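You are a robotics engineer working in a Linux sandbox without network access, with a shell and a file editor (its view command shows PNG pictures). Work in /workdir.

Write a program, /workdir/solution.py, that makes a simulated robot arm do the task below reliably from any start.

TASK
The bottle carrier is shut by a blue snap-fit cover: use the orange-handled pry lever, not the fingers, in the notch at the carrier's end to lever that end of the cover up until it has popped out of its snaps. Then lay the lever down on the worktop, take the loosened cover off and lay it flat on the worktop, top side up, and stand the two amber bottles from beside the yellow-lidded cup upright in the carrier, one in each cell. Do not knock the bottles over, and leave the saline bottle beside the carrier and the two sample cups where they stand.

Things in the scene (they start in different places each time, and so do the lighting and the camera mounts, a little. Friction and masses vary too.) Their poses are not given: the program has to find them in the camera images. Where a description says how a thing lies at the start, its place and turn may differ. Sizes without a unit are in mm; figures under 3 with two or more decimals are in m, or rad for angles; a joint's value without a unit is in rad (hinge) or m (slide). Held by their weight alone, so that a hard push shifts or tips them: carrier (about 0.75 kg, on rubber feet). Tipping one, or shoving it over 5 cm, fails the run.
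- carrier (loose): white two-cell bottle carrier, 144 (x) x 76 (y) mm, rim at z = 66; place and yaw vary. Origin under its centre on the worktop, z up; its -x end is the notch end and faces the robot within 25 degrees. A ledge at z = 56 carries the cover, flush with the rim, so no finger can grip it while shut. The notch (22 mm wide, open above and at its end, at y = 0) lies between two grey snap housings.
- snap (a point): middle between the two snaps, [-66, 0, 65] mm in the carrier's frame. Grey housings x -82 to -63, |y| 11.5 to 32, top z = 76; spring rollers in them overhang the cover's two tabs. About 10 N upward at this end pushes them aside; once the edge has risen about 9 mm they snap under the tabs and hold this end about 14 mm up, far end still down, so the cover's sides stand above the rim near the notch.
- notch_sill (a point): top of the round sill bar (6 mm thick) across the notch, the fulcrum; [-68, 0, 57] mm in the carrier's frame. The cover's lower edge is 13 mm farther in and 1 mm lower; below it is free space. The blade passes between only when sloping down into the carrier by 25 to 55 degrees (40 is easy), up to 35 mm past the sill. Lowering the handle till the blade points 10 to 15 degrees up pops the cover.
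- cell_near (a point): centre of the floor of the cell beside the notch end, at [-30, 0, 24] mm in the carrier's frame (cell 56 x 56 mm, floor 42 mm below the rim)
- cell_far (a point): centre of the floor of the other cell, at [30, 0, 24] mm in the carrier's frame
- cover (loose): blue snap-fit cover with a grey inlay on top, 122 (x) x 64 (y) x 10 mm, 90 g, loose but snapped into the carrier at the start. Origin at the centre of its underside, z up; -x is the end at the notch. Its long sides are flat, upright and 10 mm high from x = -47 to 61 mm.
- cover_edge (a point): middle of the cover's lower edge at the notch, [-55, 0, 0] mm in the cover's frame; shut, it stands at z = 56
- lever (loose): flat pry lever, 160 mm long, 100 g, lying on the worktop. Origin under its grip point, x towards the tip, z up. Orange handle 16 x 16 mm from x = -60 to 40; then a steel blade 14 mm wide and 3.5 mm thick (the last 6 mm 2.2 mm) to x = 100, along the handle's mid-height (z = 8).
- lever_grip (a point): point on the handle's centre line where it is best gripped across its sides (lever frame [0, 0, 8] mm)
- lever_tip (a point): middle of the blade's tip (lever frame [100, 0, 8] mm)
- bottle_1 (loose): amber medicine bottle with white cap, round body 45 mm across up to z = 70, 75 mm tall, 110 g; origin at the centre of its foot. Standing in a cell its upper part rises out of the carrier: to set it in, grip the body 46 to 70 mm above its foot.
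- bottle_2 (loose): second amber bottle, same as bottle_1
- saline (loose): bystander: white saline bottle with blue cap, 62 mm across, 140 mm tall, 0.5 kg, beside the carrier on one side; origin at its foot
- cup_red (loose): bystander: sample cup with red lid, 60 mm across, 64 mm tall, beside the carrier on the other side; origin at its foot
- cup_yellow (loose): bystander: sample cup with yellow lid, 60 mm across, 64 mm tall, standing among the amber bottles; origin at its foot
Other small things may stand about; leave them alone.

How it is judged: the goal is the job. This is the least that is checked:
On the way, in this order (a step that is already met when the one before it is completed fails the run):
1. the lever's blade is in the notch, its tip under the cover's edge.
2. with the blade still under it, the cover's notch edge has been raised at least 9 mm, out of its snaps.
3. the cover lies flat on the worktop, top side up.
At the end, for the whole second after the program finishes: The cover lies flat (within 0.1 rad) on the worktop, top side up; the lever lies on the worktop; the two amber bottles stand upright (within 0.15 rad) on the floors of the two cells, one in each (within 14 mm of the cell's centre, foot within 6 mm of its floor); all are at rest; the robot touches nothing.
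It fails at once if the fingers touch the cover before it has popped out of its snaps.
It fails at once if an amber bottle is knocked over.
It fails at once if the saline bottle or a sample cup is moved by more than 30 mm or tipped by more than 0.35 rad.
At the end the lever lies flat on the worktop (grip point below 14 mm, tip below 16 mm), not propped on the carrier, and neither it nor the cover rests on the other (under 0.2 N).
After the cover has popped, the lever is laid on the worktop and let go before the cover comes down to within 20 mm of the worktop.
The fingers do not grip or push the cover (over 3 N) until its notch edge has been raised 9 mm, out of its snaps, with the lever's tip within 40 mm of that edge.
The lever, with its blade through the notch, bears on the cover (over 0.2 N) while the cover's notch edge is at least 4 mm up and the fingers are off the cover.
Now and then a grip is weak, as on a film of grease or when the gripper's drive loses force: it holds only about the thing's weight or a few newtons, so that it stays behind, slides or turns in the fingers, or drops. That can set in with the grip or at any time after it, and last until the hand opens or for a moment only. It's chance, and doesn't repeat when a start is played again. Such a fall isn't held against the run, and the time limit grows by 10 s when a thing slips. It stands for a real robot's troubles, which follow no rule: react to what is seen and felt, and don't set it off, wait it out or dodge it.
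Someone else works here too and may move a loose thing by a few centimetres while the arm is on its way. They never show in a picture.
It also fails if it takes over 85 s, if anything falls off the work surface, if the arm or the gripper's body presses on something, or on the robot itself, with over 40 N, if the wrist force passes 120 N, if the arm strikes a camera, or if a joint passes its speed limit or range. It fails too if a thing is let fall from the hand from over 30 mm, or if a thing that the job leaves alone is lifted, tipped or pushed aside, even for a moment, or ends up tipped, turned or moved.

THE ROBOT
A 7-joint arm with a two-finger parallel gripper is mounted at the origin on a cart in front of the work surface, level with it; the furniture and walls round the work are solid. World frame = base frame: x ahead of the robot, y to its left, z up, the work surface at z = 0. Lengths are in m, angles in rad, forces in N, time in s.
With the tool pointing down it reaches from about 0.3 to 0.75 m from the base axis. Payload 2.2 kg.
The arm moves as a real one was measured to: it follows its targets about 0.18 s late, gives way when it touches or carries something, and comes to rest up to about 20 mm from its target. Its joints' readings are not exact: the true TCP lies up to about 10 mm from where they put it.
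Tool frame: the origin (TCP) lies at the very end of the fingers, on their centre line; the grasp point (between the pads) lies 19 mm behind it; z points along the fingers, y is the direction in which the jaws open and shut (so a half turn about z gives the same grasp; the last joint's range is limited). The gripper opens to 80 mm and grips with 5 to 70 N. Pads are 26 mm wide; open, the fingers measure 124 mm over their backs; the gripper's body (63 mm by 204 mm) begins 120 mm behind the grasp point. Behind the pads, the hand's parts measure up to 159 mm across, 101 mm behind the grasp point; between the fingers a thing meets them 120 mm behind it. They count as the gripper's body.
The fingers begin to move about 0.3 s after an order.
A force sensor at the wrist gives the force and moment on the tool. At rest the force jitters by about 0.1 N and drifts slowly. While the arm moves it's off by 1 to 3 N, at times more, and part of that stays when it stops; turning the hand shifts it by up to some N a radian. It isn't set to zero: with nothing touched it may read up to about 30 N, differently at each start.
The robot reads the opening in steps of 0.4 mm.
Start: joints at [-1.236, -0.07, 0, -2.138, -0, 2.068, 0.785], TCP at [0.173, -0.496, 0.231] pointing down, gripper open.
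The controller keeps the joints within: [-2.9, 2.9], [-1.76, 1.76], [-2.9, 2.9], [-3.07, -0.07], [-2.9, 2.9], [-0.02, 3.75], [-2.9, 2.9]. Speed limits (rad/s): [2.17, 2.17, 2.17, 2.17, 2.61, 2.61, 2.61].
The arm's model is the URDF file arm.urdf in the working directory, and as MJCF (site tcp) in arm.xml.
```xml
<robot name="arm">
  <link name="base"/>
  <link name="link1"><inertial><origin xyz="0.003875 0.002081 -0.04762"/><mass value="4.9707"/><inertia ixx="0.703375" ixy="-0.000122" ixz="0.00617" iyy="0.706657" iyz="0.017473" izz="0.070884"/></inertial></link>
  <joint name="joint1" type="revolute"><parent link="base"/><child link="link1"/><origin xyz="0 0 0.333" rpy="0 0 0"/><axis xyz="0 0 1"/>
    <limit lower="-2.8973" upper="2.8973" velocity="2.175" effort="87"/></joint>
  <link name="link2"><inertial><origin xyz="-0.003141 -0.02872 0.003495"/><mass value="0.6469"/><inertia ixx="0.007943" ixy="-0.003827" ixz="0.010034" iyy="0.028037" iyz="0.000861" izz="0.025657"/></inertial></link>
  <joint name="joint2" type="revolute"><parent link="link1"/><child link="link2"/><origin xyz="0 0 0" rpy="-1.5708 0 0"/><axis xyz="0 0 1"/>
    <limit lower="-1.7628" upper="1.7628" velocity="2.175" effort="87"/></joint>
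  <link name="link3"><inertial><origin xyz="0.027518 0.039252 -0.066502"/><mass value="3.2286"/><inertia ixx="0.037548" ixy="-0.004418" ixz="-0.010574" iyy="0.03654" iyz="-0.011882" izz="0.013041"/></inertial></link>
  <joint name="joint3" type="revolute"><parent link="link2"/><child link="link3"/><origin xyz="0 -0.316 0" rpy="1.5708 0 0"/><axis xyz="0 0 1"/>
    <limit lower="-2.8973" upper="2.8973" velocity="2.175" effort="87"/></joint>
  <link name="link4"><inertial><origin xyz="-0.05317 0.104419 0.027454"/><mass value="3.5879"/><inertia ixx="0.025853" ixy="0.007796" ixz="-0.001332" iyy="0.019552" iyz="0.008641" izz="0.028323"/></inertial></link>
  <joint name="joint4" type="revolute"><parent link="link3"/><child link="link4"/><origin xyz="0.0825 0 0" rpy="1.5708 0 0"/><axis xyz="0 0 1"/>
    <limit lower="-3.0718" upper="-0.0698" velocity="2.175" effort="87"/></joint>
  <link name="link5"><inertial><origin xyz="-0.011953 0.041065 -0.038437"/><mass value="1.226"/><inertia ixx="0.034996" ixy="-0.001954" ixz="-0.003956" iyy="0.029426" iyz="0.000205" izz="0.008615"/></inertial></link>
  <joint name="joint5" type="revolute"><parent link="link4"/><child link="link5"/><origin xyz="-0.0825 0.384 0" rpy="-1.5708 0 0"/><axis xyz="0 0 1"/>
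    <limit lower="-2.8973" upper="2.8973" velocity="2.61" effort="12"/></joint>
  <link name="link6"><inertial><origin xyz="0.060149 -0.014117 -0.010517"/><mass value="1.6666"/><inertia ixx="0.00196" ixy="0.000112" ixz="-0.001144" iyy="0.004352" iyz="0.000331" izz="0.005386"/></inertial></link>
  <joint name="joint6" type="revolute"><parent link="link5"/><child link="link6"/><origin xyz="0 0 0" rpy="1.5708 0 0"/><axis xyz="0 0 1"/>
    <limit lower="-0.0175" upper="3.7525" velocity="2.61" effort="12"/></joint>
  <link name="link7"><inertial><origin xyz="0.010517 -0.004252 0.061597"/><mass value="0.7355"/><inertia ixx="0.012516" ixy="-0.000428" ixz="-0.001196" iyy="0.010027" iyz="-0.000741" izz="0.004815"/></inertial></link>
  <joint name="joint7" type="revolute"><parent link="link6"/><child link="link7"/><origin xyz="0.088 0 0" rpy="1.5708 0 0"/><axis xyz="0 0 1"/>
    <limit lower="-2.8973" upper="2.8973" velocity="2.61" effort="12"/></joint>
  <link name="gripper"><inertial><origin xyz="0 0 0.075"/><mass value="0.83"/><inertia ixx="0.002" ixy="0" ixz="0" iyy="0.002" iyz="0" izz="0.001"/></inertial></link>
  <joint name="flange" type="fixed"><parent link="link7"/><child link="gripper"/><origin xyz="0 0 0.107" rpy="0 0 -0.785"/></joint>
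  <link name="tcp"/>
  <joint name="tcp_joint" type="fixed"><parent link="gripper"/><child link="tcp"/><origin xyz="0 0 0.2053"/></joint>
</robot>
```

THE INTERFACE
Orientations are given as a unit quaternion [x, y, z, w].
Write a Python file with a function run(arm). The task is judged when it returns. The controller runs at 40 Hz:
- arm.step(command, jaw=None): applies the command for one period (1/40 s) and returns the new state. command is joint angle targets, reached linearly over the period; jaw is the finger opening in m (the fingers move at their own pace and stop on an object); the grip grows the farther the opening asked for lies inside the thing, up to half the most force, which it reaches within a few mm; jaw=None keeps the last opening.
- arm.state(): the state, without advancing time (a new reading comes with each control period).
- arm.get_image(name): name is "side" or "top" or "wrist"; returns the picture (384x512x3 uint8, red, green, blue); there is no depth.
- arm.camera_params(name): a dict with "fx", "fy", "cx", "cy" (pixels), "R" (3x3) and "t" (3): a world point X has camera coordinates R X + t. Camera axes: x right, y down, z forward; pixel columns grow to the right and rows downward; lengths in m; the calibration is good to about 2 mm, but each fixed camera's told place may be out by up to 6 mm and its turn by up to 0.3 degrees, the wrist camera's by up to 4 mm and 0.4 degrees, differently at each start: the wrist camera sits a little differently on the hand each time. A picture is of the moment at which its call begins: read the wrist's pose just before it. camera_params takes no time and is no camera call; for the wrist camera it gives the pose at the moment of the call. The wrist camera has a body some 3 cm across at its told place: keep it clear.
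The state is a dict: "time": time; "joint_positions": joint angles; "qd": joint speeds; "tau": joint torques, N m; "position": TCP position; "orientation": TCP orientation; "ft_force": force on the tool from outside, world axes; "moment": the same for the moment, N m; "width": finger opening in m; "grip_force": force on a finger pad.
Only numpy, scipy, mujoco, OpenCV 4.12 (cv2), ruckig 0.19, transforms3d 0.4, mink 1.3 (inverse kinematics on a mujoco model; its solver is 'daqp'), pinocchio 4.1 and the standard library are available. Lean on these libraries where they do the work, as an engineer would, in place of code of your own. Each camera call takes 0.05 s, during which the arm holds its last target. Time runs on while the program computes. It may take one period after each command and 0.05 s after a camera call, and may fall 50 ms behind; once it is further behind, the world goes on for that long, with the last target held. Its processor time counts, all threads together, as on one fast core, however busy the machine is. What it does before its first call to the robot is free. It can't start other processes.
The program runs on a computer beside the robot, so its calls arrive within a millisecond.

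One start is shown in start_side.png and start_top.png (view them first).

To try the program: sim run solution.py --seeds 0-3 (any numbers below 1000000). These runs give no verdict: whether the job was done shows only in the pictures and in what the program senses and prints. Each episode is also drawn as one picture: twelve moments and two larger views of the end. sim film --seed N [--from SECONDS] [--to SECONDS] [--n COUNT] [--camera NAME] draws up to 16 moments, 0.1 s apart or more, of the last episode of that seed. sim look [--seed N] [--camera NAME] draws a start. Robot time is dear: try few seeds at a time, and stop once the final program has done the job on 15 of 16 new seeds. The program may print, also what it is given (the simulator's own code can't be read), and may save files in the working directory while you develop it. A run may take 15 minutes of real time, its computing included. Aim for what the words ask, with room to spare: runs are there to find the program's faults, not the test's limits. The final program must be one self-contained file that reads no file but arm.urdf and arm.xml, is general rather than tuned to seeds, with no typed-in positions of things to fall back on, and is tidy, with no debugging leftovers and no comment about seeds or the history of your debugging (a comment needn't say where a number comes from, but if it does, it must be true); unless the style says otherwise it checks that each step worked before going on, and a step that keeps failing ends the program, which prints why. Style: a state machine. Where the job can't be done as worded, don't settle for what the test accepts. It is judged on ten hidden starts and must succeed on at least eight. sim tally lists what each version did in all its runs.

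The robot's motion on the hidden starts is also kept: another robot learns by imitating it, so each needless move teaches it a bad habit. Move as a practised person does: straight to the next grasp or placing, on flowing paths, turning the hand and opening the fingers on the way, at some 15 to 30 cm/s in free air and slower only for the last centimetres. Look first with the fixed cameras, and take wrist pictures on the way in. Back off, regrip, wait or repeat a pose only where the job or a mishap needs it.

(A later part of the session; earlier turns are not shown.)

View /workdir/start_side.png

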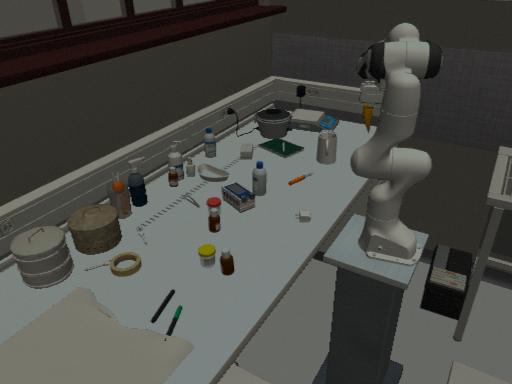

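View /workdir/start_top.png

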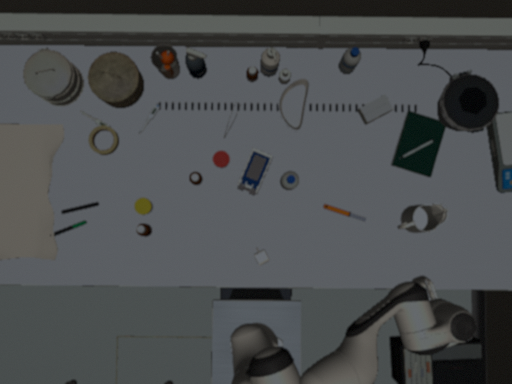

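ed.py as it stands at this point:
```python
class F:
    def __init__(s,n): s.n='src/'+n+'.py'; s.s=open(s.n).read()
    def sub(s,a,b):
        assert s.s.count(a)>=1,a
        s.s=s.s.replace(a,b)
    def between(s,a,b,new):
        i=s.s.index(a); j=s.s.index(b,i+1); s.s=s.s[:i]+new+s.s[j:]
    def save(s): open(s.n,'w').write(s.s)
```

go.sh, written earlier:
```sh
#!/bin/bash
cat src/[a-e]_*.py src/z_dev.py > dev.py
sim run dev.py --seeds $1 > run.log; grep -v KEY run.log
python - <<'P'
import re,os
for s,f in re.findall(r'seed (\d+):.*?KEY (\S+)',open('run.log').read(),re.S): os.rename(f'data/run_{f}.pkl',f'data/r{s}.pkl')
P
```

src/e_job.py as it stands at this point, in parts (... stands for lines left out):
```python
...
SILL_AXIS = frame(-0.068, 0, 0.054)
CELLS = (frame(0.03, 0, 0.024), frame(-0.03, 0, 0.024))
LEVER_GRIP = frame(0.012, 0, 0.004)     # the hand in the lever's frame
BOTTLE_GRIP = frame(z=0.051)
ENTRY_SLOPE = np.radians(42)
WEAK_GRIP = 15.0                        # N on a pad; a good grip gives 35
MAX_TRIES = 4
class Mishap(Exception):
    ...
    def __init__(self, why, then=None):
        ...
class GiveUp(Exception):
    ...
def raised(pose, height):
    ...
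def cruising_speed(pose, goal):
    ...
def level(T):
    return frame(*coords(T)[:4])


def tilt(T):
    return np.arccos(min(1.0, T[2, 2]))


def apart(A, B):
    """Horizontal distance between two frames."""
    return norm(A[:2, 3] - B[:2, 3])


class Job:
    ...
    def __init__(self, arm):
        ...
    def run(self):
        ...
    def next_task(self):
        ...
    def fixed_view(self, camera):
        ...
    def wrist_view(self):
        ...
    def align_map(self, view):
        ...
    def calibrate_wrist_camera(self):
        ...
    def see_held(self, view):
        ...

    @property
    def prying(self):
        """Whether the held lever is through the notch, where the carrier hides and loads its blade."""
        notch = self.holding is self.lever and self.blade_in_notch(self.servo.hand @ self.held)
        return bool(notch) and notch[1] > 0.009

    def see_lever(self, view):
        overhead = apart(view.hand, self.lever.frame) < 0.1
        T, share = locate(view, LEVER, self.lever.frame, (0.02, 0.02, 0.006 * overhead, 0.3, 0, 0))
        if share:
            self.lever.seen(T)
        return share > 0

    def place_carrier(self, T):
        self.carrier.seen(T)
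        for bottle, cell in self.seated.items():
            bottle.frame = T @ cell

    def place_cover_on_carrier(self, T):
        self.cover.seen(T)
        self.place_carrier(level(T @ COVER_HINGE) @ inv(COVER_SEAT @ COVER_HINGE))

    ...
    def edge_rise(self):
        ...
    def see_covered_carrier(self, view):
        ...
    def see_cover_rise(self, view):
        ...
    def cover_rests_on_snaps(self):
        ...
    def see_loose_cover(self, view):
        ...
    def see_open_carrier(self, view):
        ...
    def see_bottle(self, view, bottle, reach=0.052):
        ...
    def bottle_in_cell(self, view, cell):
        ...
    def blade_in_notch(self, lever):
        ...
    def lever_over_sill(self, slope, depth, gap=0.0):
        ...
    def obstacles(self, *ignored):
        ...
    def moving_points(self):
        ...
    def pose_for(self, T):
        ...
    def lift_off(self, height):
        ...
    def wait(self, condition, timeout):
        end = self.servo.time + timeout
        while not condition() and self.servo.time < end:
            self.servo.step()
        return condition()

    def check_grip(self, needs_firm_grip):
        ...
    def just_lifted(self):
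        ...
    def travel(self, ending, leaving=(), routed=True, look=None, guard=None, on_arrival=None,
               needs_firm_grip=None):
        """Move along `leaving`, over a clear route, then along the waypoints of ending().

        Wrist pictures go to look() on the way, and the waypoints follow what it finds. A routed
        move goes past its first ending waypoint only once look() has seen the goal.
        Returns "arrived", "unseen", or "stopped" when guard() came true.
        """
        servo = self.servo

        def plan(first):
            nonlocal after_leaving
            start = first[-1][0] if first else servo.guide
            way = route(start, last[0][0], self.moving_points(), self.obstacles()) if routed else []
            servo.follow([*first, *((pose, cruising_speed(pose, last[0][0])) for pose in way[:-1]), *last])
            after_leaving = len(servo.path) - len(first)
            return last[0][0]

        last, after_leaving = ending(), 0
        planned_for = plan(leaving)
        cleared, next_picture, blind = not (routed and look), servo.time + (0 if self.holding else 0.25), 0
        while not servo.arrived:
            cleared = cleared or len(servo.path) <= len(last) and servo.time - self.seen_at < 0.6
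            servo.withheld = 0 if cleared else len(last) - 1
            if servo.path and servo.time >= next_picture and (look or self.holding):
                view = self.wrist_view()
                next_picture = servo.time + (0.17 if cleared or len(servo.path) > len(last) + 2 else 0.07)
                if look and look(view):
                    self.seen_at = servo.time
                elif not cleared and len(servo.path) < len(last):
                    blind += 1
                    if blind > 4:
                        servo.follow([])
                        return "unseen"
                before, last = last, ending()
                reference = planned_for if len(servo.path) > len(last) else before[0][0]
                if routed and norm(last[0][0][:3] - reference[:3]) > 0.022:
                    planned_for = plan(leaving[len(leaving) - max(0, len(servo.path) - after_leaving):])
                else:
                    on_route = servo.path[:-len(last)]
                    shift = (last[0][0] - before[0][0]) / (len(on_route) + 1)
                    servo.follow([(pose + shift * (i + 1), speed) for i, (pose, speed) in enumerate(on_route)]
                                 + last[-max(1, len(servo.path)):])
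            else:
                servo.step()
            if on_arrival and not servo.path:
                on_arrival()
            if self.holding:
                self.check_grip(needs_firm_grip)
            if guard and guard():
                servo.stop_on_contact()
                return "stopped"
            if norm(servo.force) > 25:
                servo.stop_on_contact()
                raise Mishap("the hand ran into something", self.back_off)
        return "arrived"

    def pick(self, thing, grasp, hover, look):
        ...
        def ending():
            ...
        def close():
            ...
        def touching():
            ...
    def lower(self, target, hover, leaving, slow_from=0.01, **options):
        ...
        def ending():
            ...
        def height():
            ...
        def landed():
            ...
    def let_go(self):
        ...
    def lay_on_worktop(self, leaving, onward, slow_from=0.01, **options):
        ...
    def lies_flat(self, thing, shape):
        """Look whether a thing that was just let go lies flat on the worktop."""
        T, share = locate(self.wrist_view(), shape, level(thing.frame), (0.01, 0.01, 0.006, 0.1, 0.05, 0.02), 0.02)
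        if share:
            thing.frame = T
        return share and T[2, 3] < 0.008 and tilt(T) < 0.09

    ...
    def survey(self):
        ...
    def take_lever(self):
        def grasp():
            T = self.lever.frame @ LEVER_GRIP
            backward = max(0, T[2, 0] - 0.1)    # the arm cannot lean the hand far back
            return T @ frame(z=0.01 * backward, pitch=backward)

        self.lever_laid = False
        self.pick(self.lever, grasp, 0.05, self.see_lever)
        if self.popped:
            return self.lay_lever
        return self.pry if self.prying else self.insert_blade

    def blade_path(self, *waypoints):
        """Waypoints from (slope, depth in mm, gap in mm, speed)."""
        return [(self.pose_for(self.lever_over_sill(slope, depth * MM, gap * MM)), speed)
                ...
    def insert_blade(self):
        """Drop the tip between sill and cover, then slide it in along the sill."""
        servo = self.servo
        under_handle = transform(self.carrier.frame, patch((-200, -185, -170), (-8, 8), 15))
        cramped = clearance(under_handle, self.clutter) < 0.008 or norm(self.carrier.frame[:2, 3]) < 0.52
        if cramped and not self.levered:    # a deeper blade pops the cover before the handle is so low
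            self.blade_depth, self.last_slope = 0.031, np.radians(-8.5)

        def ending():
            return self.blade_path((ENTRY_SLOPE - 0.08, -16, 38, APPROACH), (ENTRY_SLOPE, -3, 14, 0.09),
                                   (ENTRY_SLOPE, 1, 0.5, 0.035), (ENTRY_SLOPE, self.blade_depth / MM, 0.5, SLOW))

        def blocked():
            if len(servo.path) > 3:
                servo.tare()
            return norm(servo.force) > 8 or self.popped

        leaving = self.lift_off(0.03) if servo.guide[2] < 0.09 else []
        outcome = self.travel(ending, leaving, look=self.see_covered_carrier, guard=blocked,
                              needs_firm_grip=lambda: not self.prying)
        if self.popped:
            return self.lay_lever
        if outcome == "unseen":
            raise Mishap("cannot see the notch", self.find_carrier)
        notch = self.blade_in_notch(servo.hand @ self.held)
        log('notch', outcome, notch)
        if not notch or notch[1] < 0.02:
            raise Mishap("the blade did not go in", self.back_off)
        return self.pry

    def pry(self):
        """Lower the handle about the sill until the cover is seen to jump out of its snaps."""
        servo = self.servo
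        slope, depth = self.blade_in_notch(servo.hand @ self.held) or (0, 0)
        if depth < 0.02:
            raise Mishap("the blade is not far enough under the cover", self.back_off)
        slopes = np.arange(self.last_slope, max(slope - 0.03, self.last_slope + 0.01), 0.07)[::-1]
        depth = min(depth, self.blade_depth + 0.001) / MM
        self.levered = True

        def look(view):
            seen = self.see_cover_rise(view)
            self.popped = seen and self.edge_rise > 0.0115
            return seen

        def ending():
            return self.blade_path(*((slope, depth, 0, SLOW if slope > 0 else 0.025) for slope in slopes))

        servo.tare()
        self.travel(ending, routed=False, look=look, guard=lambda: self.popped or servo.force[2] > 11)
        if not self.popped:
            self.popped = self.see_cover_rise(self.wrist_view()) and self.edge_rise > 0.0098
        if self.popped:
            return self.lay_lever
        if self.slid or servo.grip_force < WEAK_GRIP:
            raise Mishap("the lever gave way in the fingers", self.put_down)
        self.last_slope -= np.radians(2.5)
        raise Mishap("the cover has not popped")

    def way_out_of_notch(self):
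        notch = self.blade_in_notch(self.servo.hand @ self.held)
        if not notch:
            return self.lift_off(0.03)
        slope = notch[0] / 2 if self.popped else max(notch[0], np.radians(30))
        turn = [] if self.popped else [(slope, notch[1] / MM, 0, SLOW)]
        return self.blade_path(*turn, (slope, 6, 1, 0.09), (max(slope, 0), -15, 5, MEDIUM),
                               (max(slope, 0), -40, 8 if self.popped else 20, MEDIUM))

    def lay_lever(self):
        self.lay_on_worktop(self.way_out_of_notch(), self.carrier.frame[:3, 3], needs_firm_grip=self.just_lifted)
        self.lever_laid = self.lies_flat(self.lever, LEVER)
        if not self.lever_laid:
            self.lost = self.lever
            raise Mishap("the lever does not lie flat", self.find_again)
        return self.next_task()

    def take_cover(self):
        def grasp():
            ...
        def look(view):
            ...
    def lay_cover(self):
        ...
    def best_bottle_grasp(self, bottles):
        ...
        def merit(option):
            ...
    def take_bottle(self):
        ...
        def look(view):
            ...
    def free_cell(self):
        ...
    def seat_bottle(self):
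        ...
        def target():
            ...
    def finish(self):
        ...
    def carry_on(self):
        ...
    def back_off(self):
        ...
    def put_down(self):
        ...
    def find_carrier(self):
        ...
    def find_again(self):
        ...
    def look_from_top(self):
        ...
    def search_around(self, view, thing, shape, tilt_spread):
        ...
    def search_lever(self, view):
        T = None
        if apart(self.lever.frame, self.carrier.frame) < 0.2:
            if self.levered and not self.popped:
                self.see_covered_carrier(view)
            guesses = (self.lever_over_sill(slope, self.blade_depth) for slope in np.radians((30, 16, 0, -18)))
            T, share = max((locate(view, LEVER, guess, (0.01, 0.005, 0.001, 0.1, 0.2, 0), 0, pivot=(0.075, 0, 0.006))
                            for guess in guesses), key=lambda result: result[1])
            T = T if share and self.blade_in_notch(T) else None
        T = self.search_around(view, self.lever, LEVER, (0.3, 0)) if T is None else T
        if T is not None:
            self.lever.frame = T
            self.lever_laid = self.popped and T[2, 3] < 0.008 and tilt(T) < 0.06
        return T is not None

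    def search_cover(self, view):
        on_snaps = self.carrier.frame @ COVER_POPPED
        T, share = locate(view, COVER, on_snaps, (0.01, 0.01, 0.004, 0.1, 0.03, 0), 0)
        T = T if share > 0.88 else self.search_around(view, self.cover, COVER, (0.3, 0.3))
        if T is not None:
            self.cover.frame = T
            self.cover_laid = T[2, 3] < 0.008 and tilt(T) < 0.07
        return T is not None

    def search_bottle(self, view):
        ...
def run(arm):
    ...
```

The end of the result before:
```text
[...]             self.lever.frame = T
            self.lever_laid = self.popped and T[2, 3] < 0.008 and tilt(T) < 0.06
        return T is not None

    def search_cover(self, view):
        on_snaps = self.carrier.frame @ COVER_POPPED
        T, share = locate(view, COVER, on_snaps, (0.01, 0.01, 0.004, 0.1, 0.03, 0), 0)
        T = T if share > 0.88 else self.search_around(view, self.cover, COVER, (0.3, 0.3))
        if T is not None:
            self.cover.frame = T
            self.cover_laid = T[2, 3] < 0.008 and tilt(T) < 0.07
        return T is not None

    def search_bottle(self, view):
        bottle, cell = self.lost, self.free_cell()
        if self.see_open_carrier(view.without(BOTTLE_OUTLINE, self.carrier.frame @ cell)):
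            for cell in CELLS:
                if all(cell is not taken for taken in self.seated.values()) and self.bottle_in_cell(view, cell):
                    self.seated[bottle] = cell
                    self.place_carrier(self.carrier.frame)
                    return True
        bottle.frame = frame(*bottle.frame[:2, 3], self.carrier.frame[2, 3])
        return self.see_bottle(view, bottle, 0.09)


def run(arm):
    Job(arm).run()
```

```bash
cd /workdir && cat lib.py show.py stats.py; python show.py 44 0 6 | head -60
```

```bash
cd /workdir && python show.py 58 7 11 | head -60; ls data | grep '^r'
```

```text
import pickle,time
def log(*a): pass
exec(open('src/a_head.py').read()+open('src/b_vision.py').read())
np.set_printoptions(precision=4,suppress=True,linewidth=170)
def draw(im,view,pts,T=np.eye(4),f=1,c=(0,255,0),r=1):
    for u in view.project(np.array(pts)[:,:3],T): cv2.circle(im,tuple(int(round((k+.5)*f-.5)) for k in np.clip(u,-5000,5000)),r,c,-1)
def hand_of(st):
    T=np.eye(4); T[:3,:3]=Rotation.from_quat(st['orientation']).as_matrix(); T[:3,3]=st['position']; return T@HAND_DOWN
def montage(ims,n,fn='pics/m.png'):
    ims=list(ims)+[ims[0]*0]*(-len(ims)%n)
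    cv2.imwrite(fn,np.vstack([np.hstack(ims[i:i+n]) for i in range(0,len(ims),n)])[...,::-1])
class Run:
    def __init__(s,seed):
        s.L,s.S,s.P,s.mount=pickle.load(open(f'data/r{seed}.pkl','rb')); s.P=[(n,im if im.ndim==3 else cv2.imdecode(im,1),p,st) for n,im,p,st in s.P]
    def view(s,t,name='wrist'):
        n,im,p,st=min((p for p in s.P if p[0]==name),key=lambda p:abs(p[3]['time']-t)); v=View(im,p); v.im=im; H=v.hand=hand_of(st); v.t=st['time']; v.width=st['width']
        if name=='wrist':
            v.extrinsic=v.extrinsic@H@s.mount@inv(H)
            for sd in (-1,1): v.hide(finger_outline(st['width'],sd),H)
        return v
def zoom(v,c,f=5,size=(700,600),items=(),g=1.4):
    im=np.clip(cv2.resize(v.im,None,fx=f,fy=f,interpolation=cv2.INTER_CUBIC)*g,0,255).astype('u1')
    for pts,T,*col in items: draw(im,v,pts,T,f,*col)
    x,y=int(np.clip(c[0]*f-size[0]/2,0,512*f-size[0])),int(np.clip(c[1]*f-size[1]/2,0,384*f-size[1]))
    return im[y:y+size[1],x:x+size[0]].copy()
from lib import *
from plot import plot
import sys
r=Run(sys.argv[1]); L,S,P=r.L,r.S,r.P
t0,t1=(float(sys.argv[2]),float(sys.argv[3])) if len(sys.argv)>3 else (0,999)
for l in L:
    if t0<=l[0]<=t1: print(*['%.3f'%x if isinstance(x,float) else x for x in l])
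S=[s for s in S if t0<=s[2]['time']<=t1]
t=np.array([s[2]['time'] for s in S]); g=lambda k:np.array([s[2][k] for s in S]); ref=np.array([s[3] for s in S])
e=(np.array([np.interp(t-3.5*DT,t,ref[:,j]) for j in range(3)]).T-g('position'))*1e3
print('late steps',[(round(float(a),2),round(float(b),3)) for a,b in zip(t,np.diff(t)) if b>.08])
plot([('err mm',t,e),('speed',t,np.linalg.norm(np.gradient(g('position'),t,axis=0),axis=1)),('z',t,g('position')[:,2]),('qd',t,g('qd')),('F',t,g('ft_force')-g('ft_force')[0]),('w,grip',t,np.c_[g('width')*1e3,g('grip_force')])],H=190)
W=[p for p in P if t0<=p[3]['time']<=t1]; W=W[::max(1,int(np.ceil(len(W)/20)))]; ims=[]
for n,im,p,st in W:
    im=np.clip(im*1.3,0,255).astype('u1'); cv2.putText(im,'%.2f'%st['time'],(5,20),0,.7,(255,255,0),2); ims.append(cv2.resize(im,None,fx=.78,fy=.78,interpolation=cv2.INTER_AREA))
if ims: montage(ims,5)
from lib import *
import sys
for s in sys.argv[1:]:
    r=Run(s); st=None; H={}
    for l in r.L:
        if l[1]=='state': st=l[2]
        if l[1]=='held': H.setdefault(st,[]).append(l[3])
    print(s,'marks',{k:round(max(v),1) for k,v in H.items()},'rise',[round(float(l[4]),1) for l in r.L if l[1]=='rise'][-4:],'land',[round(float(l[3])*1e3,1) for l in r.L if l[1]=='landed'],'cell',[round(float(l[2]),2) for l in r.L if l[1]=='in cell'],'gap',[round(float(l[3])*1e3) for l in r.L if l[1]=='choice'],'q4 %.2f q7 %.2f'%(min(x[2]['joint_positions'][3] for x in r.S),max(abs(x[2]['joint_positions'][6]) for x in r.S)))
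0.000 state survey
0.225 state take_lever
0.567 locate orange 0.000 0.000 [ 0.5927 -0.3203  0.      1.0306 -0.      0.    ]
0.817 locate orange 0.000 0.000 [ 0.5927 -0.3203  0.      1.0306 -0.      0.    ]
1.067 locate orange 0.623 0.759 [ 0.5703 -0.3366  0.      1.0305 -0.      0.    ]
1.317 locate orange 0.688 0.897 [ 0.5742 -0.3355  0.      1.0382 -0.      0.    ]
1.567 locate orange 0.524 1.000 [ 0.5782 -0.3341  0.      1.0354 -0.      0.    ]
1.817 locate orange 0.843 1.000 [ 0.5817 -0.3328  0.      1.0415 -0.      0.    ]
2.067 locate orange 1.000 1.000 [ 0.5838 -0.3356 -0.0096  1.047  -0.      0.    ]
2.217 locate orange 0.958 0.843 [ 0.585  -0.336  -0.0146  1.0425 -0.      0.    ]
2.367 locate orange 0.697 1.000 [ 0.5848 -0.3371 -0.0131  1.0428 -0.      0.    ]
2.617 locate orange 0.872 0.914 [ 0.5835 -0.3373 -0.0148  1.0289 -0.      0.    ]
2.867 locate orange 0.901 0.886 [ 0.583  -0.3362 -0.0122  1.0266 -0.      0.    ]
2.967 grip stopped 0.044 10.653 [-0.0131  0.0024 -0.0115 -0.0171  0.0008  0.0016]
2.967 state find_again
3.267 locate orange 0.944 0.914 [ 0.5829 -0.3362  0.0002  1.026  -0.      0.    ]
3.267 state take_lever
3.992 grip arrived 0.014 34.780 [-0.0122  0.0001 -0.0018 -0.0004 -0.0005 -0.0011]
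3.992 state insert_blade
4.067 held False 0.000 [-0.0124  0.0001 -0.0015  0.0007  0.0003 -0.0011]
4.067 locate blue 0.000 0.000 [ 0.6309  0.0634  0.      0.3759 -0.      0.    ]
4.317 held False 0.091 [-0.0124  0.0001 -0.0015  0.0007  0.0003 -0.0011]
4.317 locate blue 0.000 0.000 [ 0.6309  0.0634  0.      0.3759 -0.      0.    ]
4.567 held False 0.028 [-0.0124  0.0001 -0.0015  0.0007  0.0003 -0.0011]
4.567 locate blue 0.000 0.000 [ 0.6309  0.0634  0.      0.3759 -0.      0.    ]
4.817 held False 0.071 [-0.0124  0.0001 -0.0015  0.0007  0.0003 -0.0011]
4.817 locate blue 0.000 0.000 [ 0.6309  0.0634  0.      0.3759 -0.      0.    ]
5.067 held False 0.062 [-0.0124  0.0001 -0.0015  0.0007  0.0003 -0.0011]
5.067 locate blue 0.000 0.000 [ 0.6309  0.0634  0.      0.3759 -0.      0.    ]
5.317 held False 0.142 [-0.0124  0.0001 -0.0015  0.0007  0.0003 -0.0011]
5.317 locate blue 0.097 0.101 [ 0.6247  0.0439 -0.0001  0.3703 -0.      0.    ]
5.567 held False 0.481 [-0.0124  0.0001 -0.0015  0.0007  0.0003 -0.0011]
5.567 locate blue 0.374 0.750 [ 0.6287  0.0494 -0.0018  0.3677 -0.      0.    ]
5.717 held False 0.730 [-0.0124  0.0001 -0.0015  0.0007  0.0003 -0.0011]
5.717 locate blue 0.462 0.685 [ 0.6298  0.0468 -0.0013  0.3694 -0.      0.    ]
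5.967 held False 0.778 [-0.0124  0.0001 -0.0015  0.0007  0.0003 -0.0011]
5.967 locate blue 0.462 0.984 [ 0.6295  0.0461 -0.001   0.3637 -0.      0.    ]
late steps [(0.17, 0.167)]
```

```text
7.158 notch arrived (np.float64(0.732989306602968), np.float64(0.03115052924332165))
7.158 state pry
7.233 held False 0.834 [-0.0128  0.0002 -0.0038  0.0055  0.0019  0.0007]
7.233 rise 0.955 [ 0.4859 -0.0599  0.0553 -0.2215 -0.0003  0.    ] -0.037
7.483 held False 0.868 [-0.0128  0.0002 -0.0038  0.0055  0.0019  0.0007]
7.483 rise 0.955 [ 0.4859 -0.0598  0.0553 -0.2226  0.0001  0.    ] 0.013
7.733 held False 0.784 [-0.0128  0.0002 -0.0038  0.0055  0.0019  0.0007]
7.733 rise 0.953 [ 0.4866 -0.0593  0.0554 -0.2228  0.0016  0.    ] 0.183
7.983 held False 0.774 [-0.0128  0.0002 -0.0038  0.0055  0.0019  0.0007]
7.983 rise 1.000 [ 0.4868 -0.0581  0.0556 -0.2218  0.004   0.    ] 0.463
8.233 held False 0.371 [-0.0128  0.0002 -0.0038  0.0055  0.0019  0.0007]
8.233 rise 1.000 [ 0.4872 -0.0569  0.0558 -0.221   0.0083  0.    ] 0.962
8.483 held False 0.686 [-0.0128  0.0002 -0.0038  0.0055  0.0019  0.0007]
8.483 rise 1.000 [ 0.4881 -0.0558  0.0567 -0.2178  0.0219  0.    ] 2.540
8.733 held False 0.409 [-0.0128  0.0002 -0.0038  0.0055  0.0019  0.0007]
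8.733 rise 1.000 [ 0.4883 -0.0541  0.0577 -0.2194  0.0393 -0.    ] 4.552
8.983 held False 0.407 [-0.0128  0.0002 -0.0038  0.0055  0.0019  0.0007]
8.983 rise 1.000 [ 0.4884 -0.0528  0.0587 -0.2187  0.0543  0.    ] 6.301
9.583 held False 0.791 [-0.0128  0.0002 -0.0038  0.0055  0.0019  0.0007]
9.583 rise 1.000 [ 0.4883 -0.0499  0.0623 -0.2226  0.1141 -0.0002] 13.203
9.583 state lay_lever
9.658 held False 0.833 [-0.0128  0.0002 -0.0038  0.0055  0.0019  0.0007]
9.908 held False 0.805 [-0.0128  0.0002 -0.0038  0.0055  0.0019  0.0007]
10.158 held False 2.085 [-0.0128  0.0002 -0.0038  0.0055  0.0019  0.0007]
10.408 held False 0.983 [-0.0128  0.0002 -0.0038  0.0055  0.0019  0.0007]
10.658 held False 0.979 [-0.0128  0.0002 -0.0038  0.0055  0.0019  0.0007]
10.908 held False 0.902 [-0.0128  0.0002 -0.0038  0.0055  0.0019  0.0007]
late steps []
r0.pkl
r1.pkl
r11.pkl
r12.pkl
r13.pkl
r15.pkl
r2.pkl
r29.pkl
r3.pkl
r31.pkl
r4.pkl
r44.pkl
r5.pkl
r51.pkl
r58.pkl
r6.pkl
r7.pkl
```

```bash
cd /workdir && cat > t_lz.py <<'E'
from lib import *
for s in (0,1,2,3,4,5,6,7,11,12,13,15,29,31,44,51,58):
    r=Run(s); g=[l for l in r.L if l[1]=='grip'][0][0]
    L=[l for l in r.L if l[1]=='locate' and l[2]=='orange' and l[0]<g and l[4]>.65]
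    out=[]
    for l in L[-5:]:
        v=r.view(l[0]-.07); x,y,z,yaw=l[5][:4]
        T,sh=fit(v,LEVER.edges,frame(x,y,0,yaw),(0.02,0.02,0.003,0.3,0,0))
        out.append((round(z*1e3,1),round(T[2,3]*1e3,1),round(float(sh),2)))
    print(s,*[tuple(map(float,o)) for o in out],'land',[round(float(l[3])*1e3,1) for l in r.L if l[1]=='landed'])
E
python t_lz.py
```

```text
0 (0.0, -1.1, 1.0) (-2.1, -1.2, 0.97) (-2.2, -1.7, 1.0) (-2.3, -2.0, 1.0) (-2.4, -2.1, 1.0) land [-2.4, -1.0, 1.5, -1.4]
1 (0.0, -3.9, 0.81) (0.0, -3.4, 0.87) (0.2, -1.5, 0.96) (-4.1, -2.7, 1.0) (-3.8, -2.6, 1.0) land [-11.5, -1.3, -0.6, 0.2]
2 (0.0, -2.0, 0.74) (0.0, -2.9, 0.87) (-3.7, -2.7, 1.0) (-4.7, -3.4, 1.0) (-3.8, -2.7, 1.0) land [-3.2, -1.6, 1.5, -1.9]
3 (0.0, -1.5, 0.91) (0.0, -0.9, 0.88) (0.0, -4.2, 1.0) (-4.7, -3.7, 1.0) (-3.3, -2.0, 0.94) land [-3.2, -1.1, 0.9, -1.9]
4 (0.0, -3.2, 0.99) (1.2, -1.4, 1.0) (2.0, -0.9, 1.0) (-3.2, -2.1, 1.0) (-2.7, -1.6, 1.0) land [-1.3, -0.2, 2.3, -0.1]
5 (0.0, 0.1, 0.9) (0.0, -1.6, 0.91) (0.0, -4.1, 1.0) (-4.7, -3.3, 1.0) (-3.3, -1.8, 1.0) land [-2.0, -0.9, 1.9, -0.0]
6 (0.0, -1.7, 1.0) (0.0, -3.1, 1.0) (-3.9, -2.3, 1.0) (-0.9, -2.7, 1.0) (-2.2, -1.2, 0.94) land [-1.0, -0.3, 1.1, -1.0]
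7 (0.0, 0.2, 0.62) (0.0, -2.8, 0.93) (-4.9, -3.1, 1.0) (-3.3, -3.3, 1.0) (-2.0, -0.9, 0.91) land [-9.4, -1.7, 1.5, 0.2]
11 (-2.9, -2.1, 0.76) (0.1, -2.2, 0.89) (0.3, -2.2, 0.92) (-3.9, -2.5, 0.99) (-4.0, -2.9, 1.0) land [-3.1, -2.4, 0.1, -3.5]
12 (0.0, -3.9, 1.0) (-3.6, -3.1, 1.0) (-2.9, -2.4, 1.0) (-4.4, -2.8, 1.0) (-1.5, -1.3, 0.91) land [-1.6, -1.1, 2.5, -1.7]
13 (0.0, -2.4, 0.86) (-0.5, -0.8, 0.95) (0.9, -0.5, 1.0) (-2.8, -1.5, 1.0) (-1.7, -0.9, 1.0) land [-1.6, -0.2, 3.6, -0.4]
15 (0.0, -0.5, 0.89) (0.0, -0.4, 0.98) (-3.6, -2.0, 0.98) (-3.8, -1.0, 0.94) (-2.6, -1.5, 1.0) land [-1.5, 1.2, 0.7, -1.0]
29 (-4.6, -4.0, 0.77) (-2.0, 0.6, 1.0) (-4.8, -1.8, 1.0) (-4.1, -3.3, 0.83) (-4.4, -4.2, 1.0) land [-2.5, -1.2, 0.8, -1.6]
31 (0.0, -2.1, 0.91) (-5.1, -3.4, 1.0) (-4.6, -3.0, 1.0) (-3.9, -2.6, 0.99) (-3.8, -2.7, 1.0) land [-1.9, -1.4, -0.7, -0.5]
44 (-9.6, -2.0, 0.9) (-14.6, -2.9, 0.87) (-13.1, -1.3, 0.86) (-14.8, -1.3, 0.91) (-12.2, -0.8, 0.91) land [-0.4, -0.6, -1.4, -2.8]
51 (0.0, -1.7, 0.82) (-1.9, -1.1, 0.9) (-2.7, -1.5, 1.0) (-3.0, -2.6, 1.0) (-2.9, -2.8, 1.0) land [-2.9, -0.5, 1.9, -1.0]
58 (0.0, -2.0, 1.0) (-1.3, -1.2, 1.0) (-0.8, -0.7, 1.0) (-2.1, -1.6, 1.0) (0.1, 0.1, 1.0) land [-0.1, 0.0, 2.4, 0.2]
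```

```bash
cd /workdir && cat > t_pop.py <<'E'
from lib import *
import sys
for s in sys.argv[1:]:
    r=Run(s); t0=[l[0] for l in r.L if l[1]=='state' and l[2]=='pry'][0]; t1=[l[0] for l in r.L if l[1]=='state' and l[2]=='lay_lever'][0]
    S=[x[2] for x in r.S if t0<=x[2]['time']<=t1+.9]; f0=S[0]['ft_force']
    print(s,t0,t1,[l[3] for l in r.L if l[1]=='notch'])
    for st in S[::2]:
        c=coords(hand_of(st))
        if c[4]<0.06: print('  %.2f slope %.1f z %.1f'%(st['time'],np.degrees(c[4]),c[2]*1e3),np.round(st['ft_force']-f0,1))
E
python t_pop.py 58 51 0
```

```text
58 7.1583 9.5833 [(np.float64(0.732989306602968), np.float64(0.03115052924332165))]
  8.76 slope 2.4 z 57.6 [-0.6  1.5  4.8]
  8.81 slope 1.5 z 56.6 [0.3 1.4 4.3]
  8.86 slope 0.6 z 56.0 [0.8 1.6 5. ]
  8.91 slope -0.2 z 55.5 [0.9 1.5 4.4]
  9.01 slope -1.7 z 53.9 [0.6 1.6 5.1]
  9.06 slope -2.5 z 52.9 [0.5 0.9 4.8]
  9.11 slope -3.2 z 52.2 [-0.1  1.6  5.9]
  9.16 slope -4.0 z 51.4 [0.5 2.2 5.4]
  9.21 slope -4.8 z 50.7 [1.  0.5 4.2]
  9.26 slope -5.6 z 49.7 [ 0.1 -0.4  4.2]
  9.31 slope -6.4 z 48.7 [-0.5  0.   4.8]
  9.36 slope -7.1 z 47.8 [-0.3  0.2  5.1]
  9.41 slope -7.7 z 47.1 [-2.3 -0.6  8.6]
  9.46 slope -8.2 z 47.1 [-2.  -1.2  7.6]
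  9.51 slope -8.5 z 47.2 [-0.9 -0.3  5.5]
  9.61 slope -8.7 z 47.1 [-2.5 -0.9 10.4]
  9.71 slope -8.7 z 47.1 [-2.5 -0.9 10.4]
  9.76 slope -8.7 z 47.0 [-2.4 -0.9 10.2]
  9.81 slope -8.7 z 47.2 [ 0.8 -0.4  5.6]
  9.86 slope -8.6 z 47.1 [-0.4 -0.3  5.4]
  9.96 slope -7.8 z 46.7 [-0.2 -0.1  3.6]
  10.01 slope -7.2 z 46.4 [1.2 0.2 3.3]
  10.06 slope -6.5 z 46.1 [ 0.9 -0.1  3.6]
  10.11 slope -5.6 z 46.5 [-0.3  0.5  3.9]
  10.21 slope -3.4 z 48.8 [1.1 0.3 0.4]
  10.26 slope -2.3 z 50.4 [ 2.2  0.5 -0.1]
  10.31 slope -1.3 z 52.2 [ 0.2 -1.3  1.4]
  10.36 slope -0.5 z 54.0 [-0.3  1.1  1. ]
  10.46 slope 0.3 z 59.1 [-2.3  0.4  1.8]
51 6.2833 8.6083 [(np.float64(0.7309955432859258), np.float64(0.02594667962469767))]
  7.88 slope 2.1 z 54.5 [-1.6  2.  -1. ]
  7.93 slope 1.0 z 53.3 [ 0.2  1.4 -0.7]
  7.98 slope 0.1 z 52.5 [ 1.1  1.6 -0.6]
  8.03 slope -0.7 z 51.7 [-0.3  1.4 -0.4]
  8.13 slope -2.2 z 50.0 [-0.4  0.7  0.5]
  8.18 slope -3.0 z 49.1 [0.  0.1 0.2]
  8.23 slope -3.7 z 48.4 [-0.5  0.9 -0.4]
  8.28 slope -4.5 z 47.7 [-0.   0.5  0.6]
  8.38 slope -6.2 z 45.9 [-0.8  0.2  1.3]
  8.43 slope -7.0 z 44.8 [-0.8  0.7  1. ]
  8.48 slope -7.7 z 44.0 [-1.2 -0.1  0.3]
  8.53 slope -8.5 z 43.3 [-0.9  1.   0.1]
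  8.63 slope -10.1 z 41.6 [-1.4  1.1  1.1]
  8.73 slope -11.5 z 41.7 [-3.   0.5 -1.7]
  8.78 slope -11.9 z 44.9 [0.9 0.4 1.4]
  8.83 slope -11.8 z 46.3 [-0.1  0.5  1.2]
  8.88 slope -11.2 z 46.0 [ 0.7 -0.5  1. ]
  8.98 slope -9.1 z 43.5 [-1.1  0.9  0.1]
  9.03 slope -8.1 z 43.2 [-1.   1.4 -0.3]
  9.08 slope -6.8 z 43.2 [-0.2  1.1 -1.1]
  9.13 slope -5.4 z 44.2 [ 0.4  1.5 -0.3]
  9.23 slope -2.5 z 49.3 [-0.1  0.4  0.5]
  9.28 slope -1.5 z 52.6 [0.1 0.6 2.3]
  9.33 slope -0.7 z 55.7 [-0.1 -0.1 -0. ]
  9.38 slope -0.3 z 57.9 [0.5 1.  0.8]
  9.48 slope 0.0 z 57.3 [-0.6  0.7  0.9]
0 6.2083 8.6333 [(np.float64(0.7335419480292835), np.float64(0.0302403385815236))]
  7.81 slope 2.8 z 55.1 [ 0.2  2.6 -0.4]
  7.86 slope 1.8 z 54.1 [1.1 1.6 0.8]
  7.91 slope 1.0 z 53.5 [0.6 2.8 0. ]
  7.96 slope 0.2 z 52.9 [ 0.8  1.8 -1.4]
  8.06 slope -1.4 z 51.2 [ 0.2  1.9 -0.9]
  8.11 slope -2.2 z 50.3 [0.4 0.9 0.3]
  8.16 slope -2.9 z 49.6 [-0.5  1.1 -0.3]
  8.21 slope -3.7 z 49.0 [-0.7  1.4 -0.2]
  8.26 slope -4.5 z 48.1 [ 0.6  0.1 -0.8]
  8.31 slope -5.3 z 47.2 [-0.3  0.4 -0.4]
  8.36 slope -6.1 z 46.4 [-0.5 -0.8 -0.1]
  8.41 slope -6.8 z 45.7 [-0.6 -0.  -0.2]
  8.46 slope -7.4 z 45.1 [-1.   0.3 -0.2]
  8.51 slope -7.9 z 44.6 [-0.8  1.1 -0.1]
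  8.56 slope -8.2 z 44.3 [-0.7  0.3  0.7]
  8.66 slope -8.5 z 44.3 [-0.3  0.3 -0.4]
  8.76 slope -8.5 z 44.3 [-0.1  0.6 -0.1]
  8.81 slope -8.5 z 44.3 [-0.1  0.3 -0.3]
  8.86 slope -8.5 z 44.4 [-0.1  0.2 -1.3]
  8.91 slope -8.3 z 44.5 [ 0.1 -0.3 -1. ]
  9.01 slope -7.5 z 44.7 [-0.   0.  -0.5]
  9.06 slope -6.9 z 45.0 [-0.9 -0.5 -0.9]
  9.11 slope -6.2 z 45.4 [-1.2 -0.  -1.5]
  9.16 slope -5.3 z 46.2 [ 0.2  0.4 -1.3]
  9.26 slope -3.2 z 49.3 [-0.3  0.2 -1.5]
  9.31 slope -2.3 z 51.7 [ 0.4 -0.6 -1.8]
  9.36 slope -1.5 z 54.2 [ 0.8  1.  -0.8]
  9.41 slope -0.9 z 56.5 [-0.5 -0.2  0.8]
  9.51 slope -0.1 z 61.7 [-1.6  0.5 -1.7]
```

```bash
cd /workdir && python - <<'E'
from ed import F
f=F('e_job')
f.between("    def see_lever(self, view):","    def place_carrier",'''    def see_lever(self, view):
        guess = self.lever.frame
        if lies_on_worktop(guess):
            guess = frame(*guess[:2, 3], 0, coords(guess)[3])
        overhead = apart(view.hand, guess) < 0.1
        T, share = locate(view, LEVER, guess, (0.02, 0.02, 0.003 * overhead, 0.3, 0, 0))
        if share:
            self.lever.seen(T)
        return share > 0

''')
f.sub('''def apart(A, B):''','''def lies_on_worktop(T):
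    return T[2, 3] < 0.008 and tilt(T) < 0.08


def apart(A, B):''')
f.sub("return share and T[2, 3] < 0.008 and tilt(T) < 0.09","return share > 0 and lies_on_worktop(T)")
f.sub("self.popped and T[2, 3] < 0.008 and tilt(T) < 0.06","self.popped and lies_on_worktop(T)")
f.sub("self.cover_laid = T[2, 3] < 0.008 and tilt(T) < 0.07","self.cover_laid = lies_on_worktop(T)")
f.sub("0.031, np.radians(-8.5)","0.031, np.radians(-6.8)")
f.sub("self.last_slope -= np.radians(2.5)","self.last_slope -= np.radians(2)")
f.sub('''            else:
                servo.step()
            if on_arrival''','''            elif watch_to_rest and servo.time >= next_picture:
                look(self.wrist_view())
                next_picture = servo.time + 0.07
            else:
                servo.step()
            if on_arrival''')
f.sub("               needs_firm_grip=None):","               needs_firm_grip=None, watch_to_rest=False):")
f.sub("        self.travel(ending, routed=False, look=look, guard=lambda: self.popped or servo.force[2] > 11)",
"        self.travel(ending, routed=False, look=look, watch_to_rest=True,\n                    guard=lambda: self.popped or servo.force[2] > 11)")
f.between("        slope = notch[0] / 2 if self.popped","    def lay_lever",'''        if self.popped:
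            return self.blade_path((0, 12, 1, 0.09), (0, -15, 5, MEDIUM), (0, -40, 8, MEDIUM))
        slope = max(notch[0], np.radians(30))
        return self.blade_path((slope, notch[1] / MM, 0, SLOW), (slope, 6, 1, 0.09), (slope, -15, 5, MEDIUM),
                               (slope, -40, 20, MEDIUM))

''')
f.save()
E
./go.sh 58,44,100-103; python stats.py 58 44 100 101 102 103; python t_pop.py 58; sim tally | tail -12
```

```text
seed 58: ran (30.89 s, 0.19 s of it while the program computed)
  peaks (forces smoothed over 0.04 s; joint_speed as a share of its limit): {'wrist_N': 9.72, 'joint_speed': 0.76}; upsets: ['lever was moved 17 mm at 1.4 s']
  printed:
    Done after 29.5 s.
seed 44: ran (33.64 s, 0.22 s of it while the program computed)
  peaks (forces smoothed over 0.04 s; joint_speed as a share of its limit): {'wrist_N': 7.19, 'joint_speed': 0.53}
  printed:
    13.5 s, lay_cover: the grip on the cover is weak
    Done after 32.2 s.
seed 100: ran (31.85 s, 0.2 s of it while the program computed)
  peaks (forces smoothed over 0.04 s; joint_speed as a share of its limit): {'wrist_N': 7.41, 'joint_speed': 0.77}
  printed:
    Done after 30.4 s.
seed 101: ran (30.93 s, 0.21 s of it while the program computed)
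  peaks (forces smoothed over 0.04 s; joint_speed as a share of its limit): {'wrist_N': 7.13, 'joint_speed': 0.72}
  printed:
    Done after 29.5 s.
seed 102: ran (30.49 s, 0.19 s of it while the program computed)
  peaks (forces smoothed over 0.04 s; joint_speed as a share of its limit): {'wrist_N': 6.51, 'joint_speed': 0.66}; upsets: ['lever was moved 26 mm at 1.0 s']
  printed:
    Done after 29.1 s.
seed 103: ran (32.78 s, 0.18 s of it while the program computed)
  peaks (forces smoothed over 0.04 s; joint_speed as a share of its limit): {'wrist_N': 8.72, 'joint_speed': 0.74}; upsets: ['lever was moved 18 mm at 1.4 s']
  printed:
    3.6 s, insert_blade: the grip on the lever is weak
    Done after 31.4 s.
seed 44 drawn, picture: /workdir/pics/film_99_44.png
seed 58 drawn, picture: /workdir/pics/film_99_58.png
seed 100 drawn, picture: /workdir/pics/film_99_100.png
seed 101 drawn, picture: /workdir/pics/film_99_101.png
seed 102 drawn, picture: /workdir/pics/film_99_102.png
seed 103 drawn, picture: /workdir/pics/film_99_103.png
6 run
58 marks {'insert_blade': 0.4, 'pry': 1.0, 'lay_lever': 1.7, 'lay_cover': 0.2} rise [2.7, 4.6, 7.2, 19.5] land [-0.1, 1.1, 0.3, 0.2] cell [0.91, 0.88] gap [25, 23] q4 -3.02 q7 2.13
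44 marks {'insert_blade': 0.7, 'pry': 1.0, 'lay_lever': 1.1, 'lay_cover': 0.3, 'put_down': 0.3} rise [2.0, 3.5, 5.4, 17.4] land [-1.7, -1.0, -1.6, -4.8] cell [0.8, 0.76] gap [14, 19] q4 -2.63 q7 1.15
100 marks {'insert_blade': 0.5, 'pry': 0.7, 'lay_lever': 0.7, 'lay_cover': 0.2} rise [6.2, 8.3, 10.0, 21.6] land [-2.1, 0.1, 1.0, -2.2] cell [0.81, 0.84] gap [25, 17] q4 -2.60 q7 1.85
101 marks {'insert_blade': 0.9, 'pry': 1.5, 'lay_lever': 1.0, 'lay_cover': 0.3} rise [1.7, 3.5, 5.0, 18.1] land [-3.1, -0.8, -1.2, -2.2] cell [0.88, 0.88] gap [25, 18] q4 -2.84 q7 1.99
102 marks {'insert_blade': 0.9, 'pry': 0.8, 'lay_lever': 1.0, 'lay_cover': 0.4} rise [3.5, 5.1, 7.0, 12.8] land [-1.7, -1.1, -0.1, -2.6] cell [0.86, 0.86] gap [25, 20] q4 -2.63 q7 1.50
103 marks {'insert_blade': 0.7, 'put_down': 0.9, 'pry': 2.6, 'lay_lever': 0.8, 'lay_cover': 0.6} rise [3.5, 5.8, 9.2, 11.9] land [-2.4, -0.7, 0.6, -0.5] cell [0.87, 0.83] gap [25, 21] q4 -2.94 q7 2.78
58 7.1583 9.2333 [(np.float64(0.7330238723954594), np.float64(0.031162904154132393))]
  8.76 slope 1.5 z 56.9 [-1.1  1.6  5.3]
  8.81 slope 0.3 z 55.7 [0.2 1.6 4.3]
  8.86 slope -0.7 z 55.0 [0.8 1.6 4.6]
  8.91 slope -1.5 z 54.3 [0.7 1.1 4.1]
  9.01 slope -3.0 z 52.6 [0.2 1.5 5.4]
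  9.06 slope -3.8 z 51.7 [0.2 0.8 4.8]
  9.11 slope -4.5 z 51.0 [-0.3  1.7  5.5]
  9.16 slope -5.3 z 50.2 [0.4 1.7 4.6]
  9.26 slope -6.5 z 48.8 [-0.2 -0.2  4.7]
  9.36 slope -7.1 z 48.8 [-0.7  2.6  2.6]
  9.41 slope -7.2 z 49.7 [1.4 0.2 2.5]
  9.46 slope -6.9 z 49.4 [0.4 0.4 1.4]
  9.51 slope -6.2 z 48.6 [-1.   0.4  3.1]
  9.61 slope -4.7 z 49.4 [-0.8  0.4  2.2]
  9.66 slope -3.9 z 50.6 [1.1 0.3 1.4]
  9.71 slope -2.7 z 51.4 [1.1 1.1 2.1]
  9.76 slope -1.7 z 52.4 [0.8 0.5 2.9]
  9.86 slope -0.1 z 54.9 [-2.3  0.1  1.3]
  9.91 slope 0.3 z 55.9 [-2.1  0.3  0.4]
  9.96 slope 0.5 z 56.8 [-0.6  0.3  0.3]
  10.01 slope 0.4 z 57.8 [0.5 0.5 0.6]
  10.11 slope 0.2 z 61.7 [-1.3  0.7  0.9]
version 1, probe.py: 2 runs, on seeds 0-1; peak wrist force 0 N, highest fall 0 mm, largest shift of a thing to be left alone 0 mm
version 2, probe.py: 60 runs, on seeds 0-59; peak wrist force 0 N, highest fall 0 mm, largest shift of a thing to be left alone 0 mm
version 3, explore.py: 1 runs, on seeds 3; peak wrist force 2 N, highest fall 0 mm, largest shift of a thing to be left alone 0 mm
version 4, dev.py: 1 runs, on seeds 3; peak wrist force 0 N, highest fall 0 mm, largest shift of a thing to be left alone 0 mm
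version 5, dev.py: 1 runs, on seeds 3; peak wrist force 6 N, highest fall 0 mm, largest shift of a thing to be left alone 0 mm
version 6, dev.py: 4 runs, on seeds 0-3; peak wrist force 14 N, highest fall 1 mm, largest shift of a thing to be left alone 8 mm
version 7, dev.py: 8 runs, on seeds 0-7; peak wrist force 11 N, highest fall 1 mm, largest shift of a thing to be left alone 0 mm
version 8, dev.py: 6 runs, on seeds 11,13,15,31,51,58; peak wrist force 12 N, highest fall 7 mm, largest shift of a thing to be left alone 2 mm
version 9, dev.py: 4 runs, on seeds 0,11,51,58; peak wrist force 10 N, highest fall 0 mm, largest shift of a thing to be left alone 1 mm
version 10, dev.py: 6 runs, on seeds 0,12,29,44,51,58; peak wrist force 12 N, highest fall 1 mm, largest shift of a thing to be left alone 2 mm
version 11, dev.py: 6 runs, on seeds 44,58,100-103; peak wrist force 10 N, highest fall 1 mm, largest shift of a thing to be left alone 0 mm
The program as it stands hasn't run.
```

View /workdir/pics/film_99_100.png

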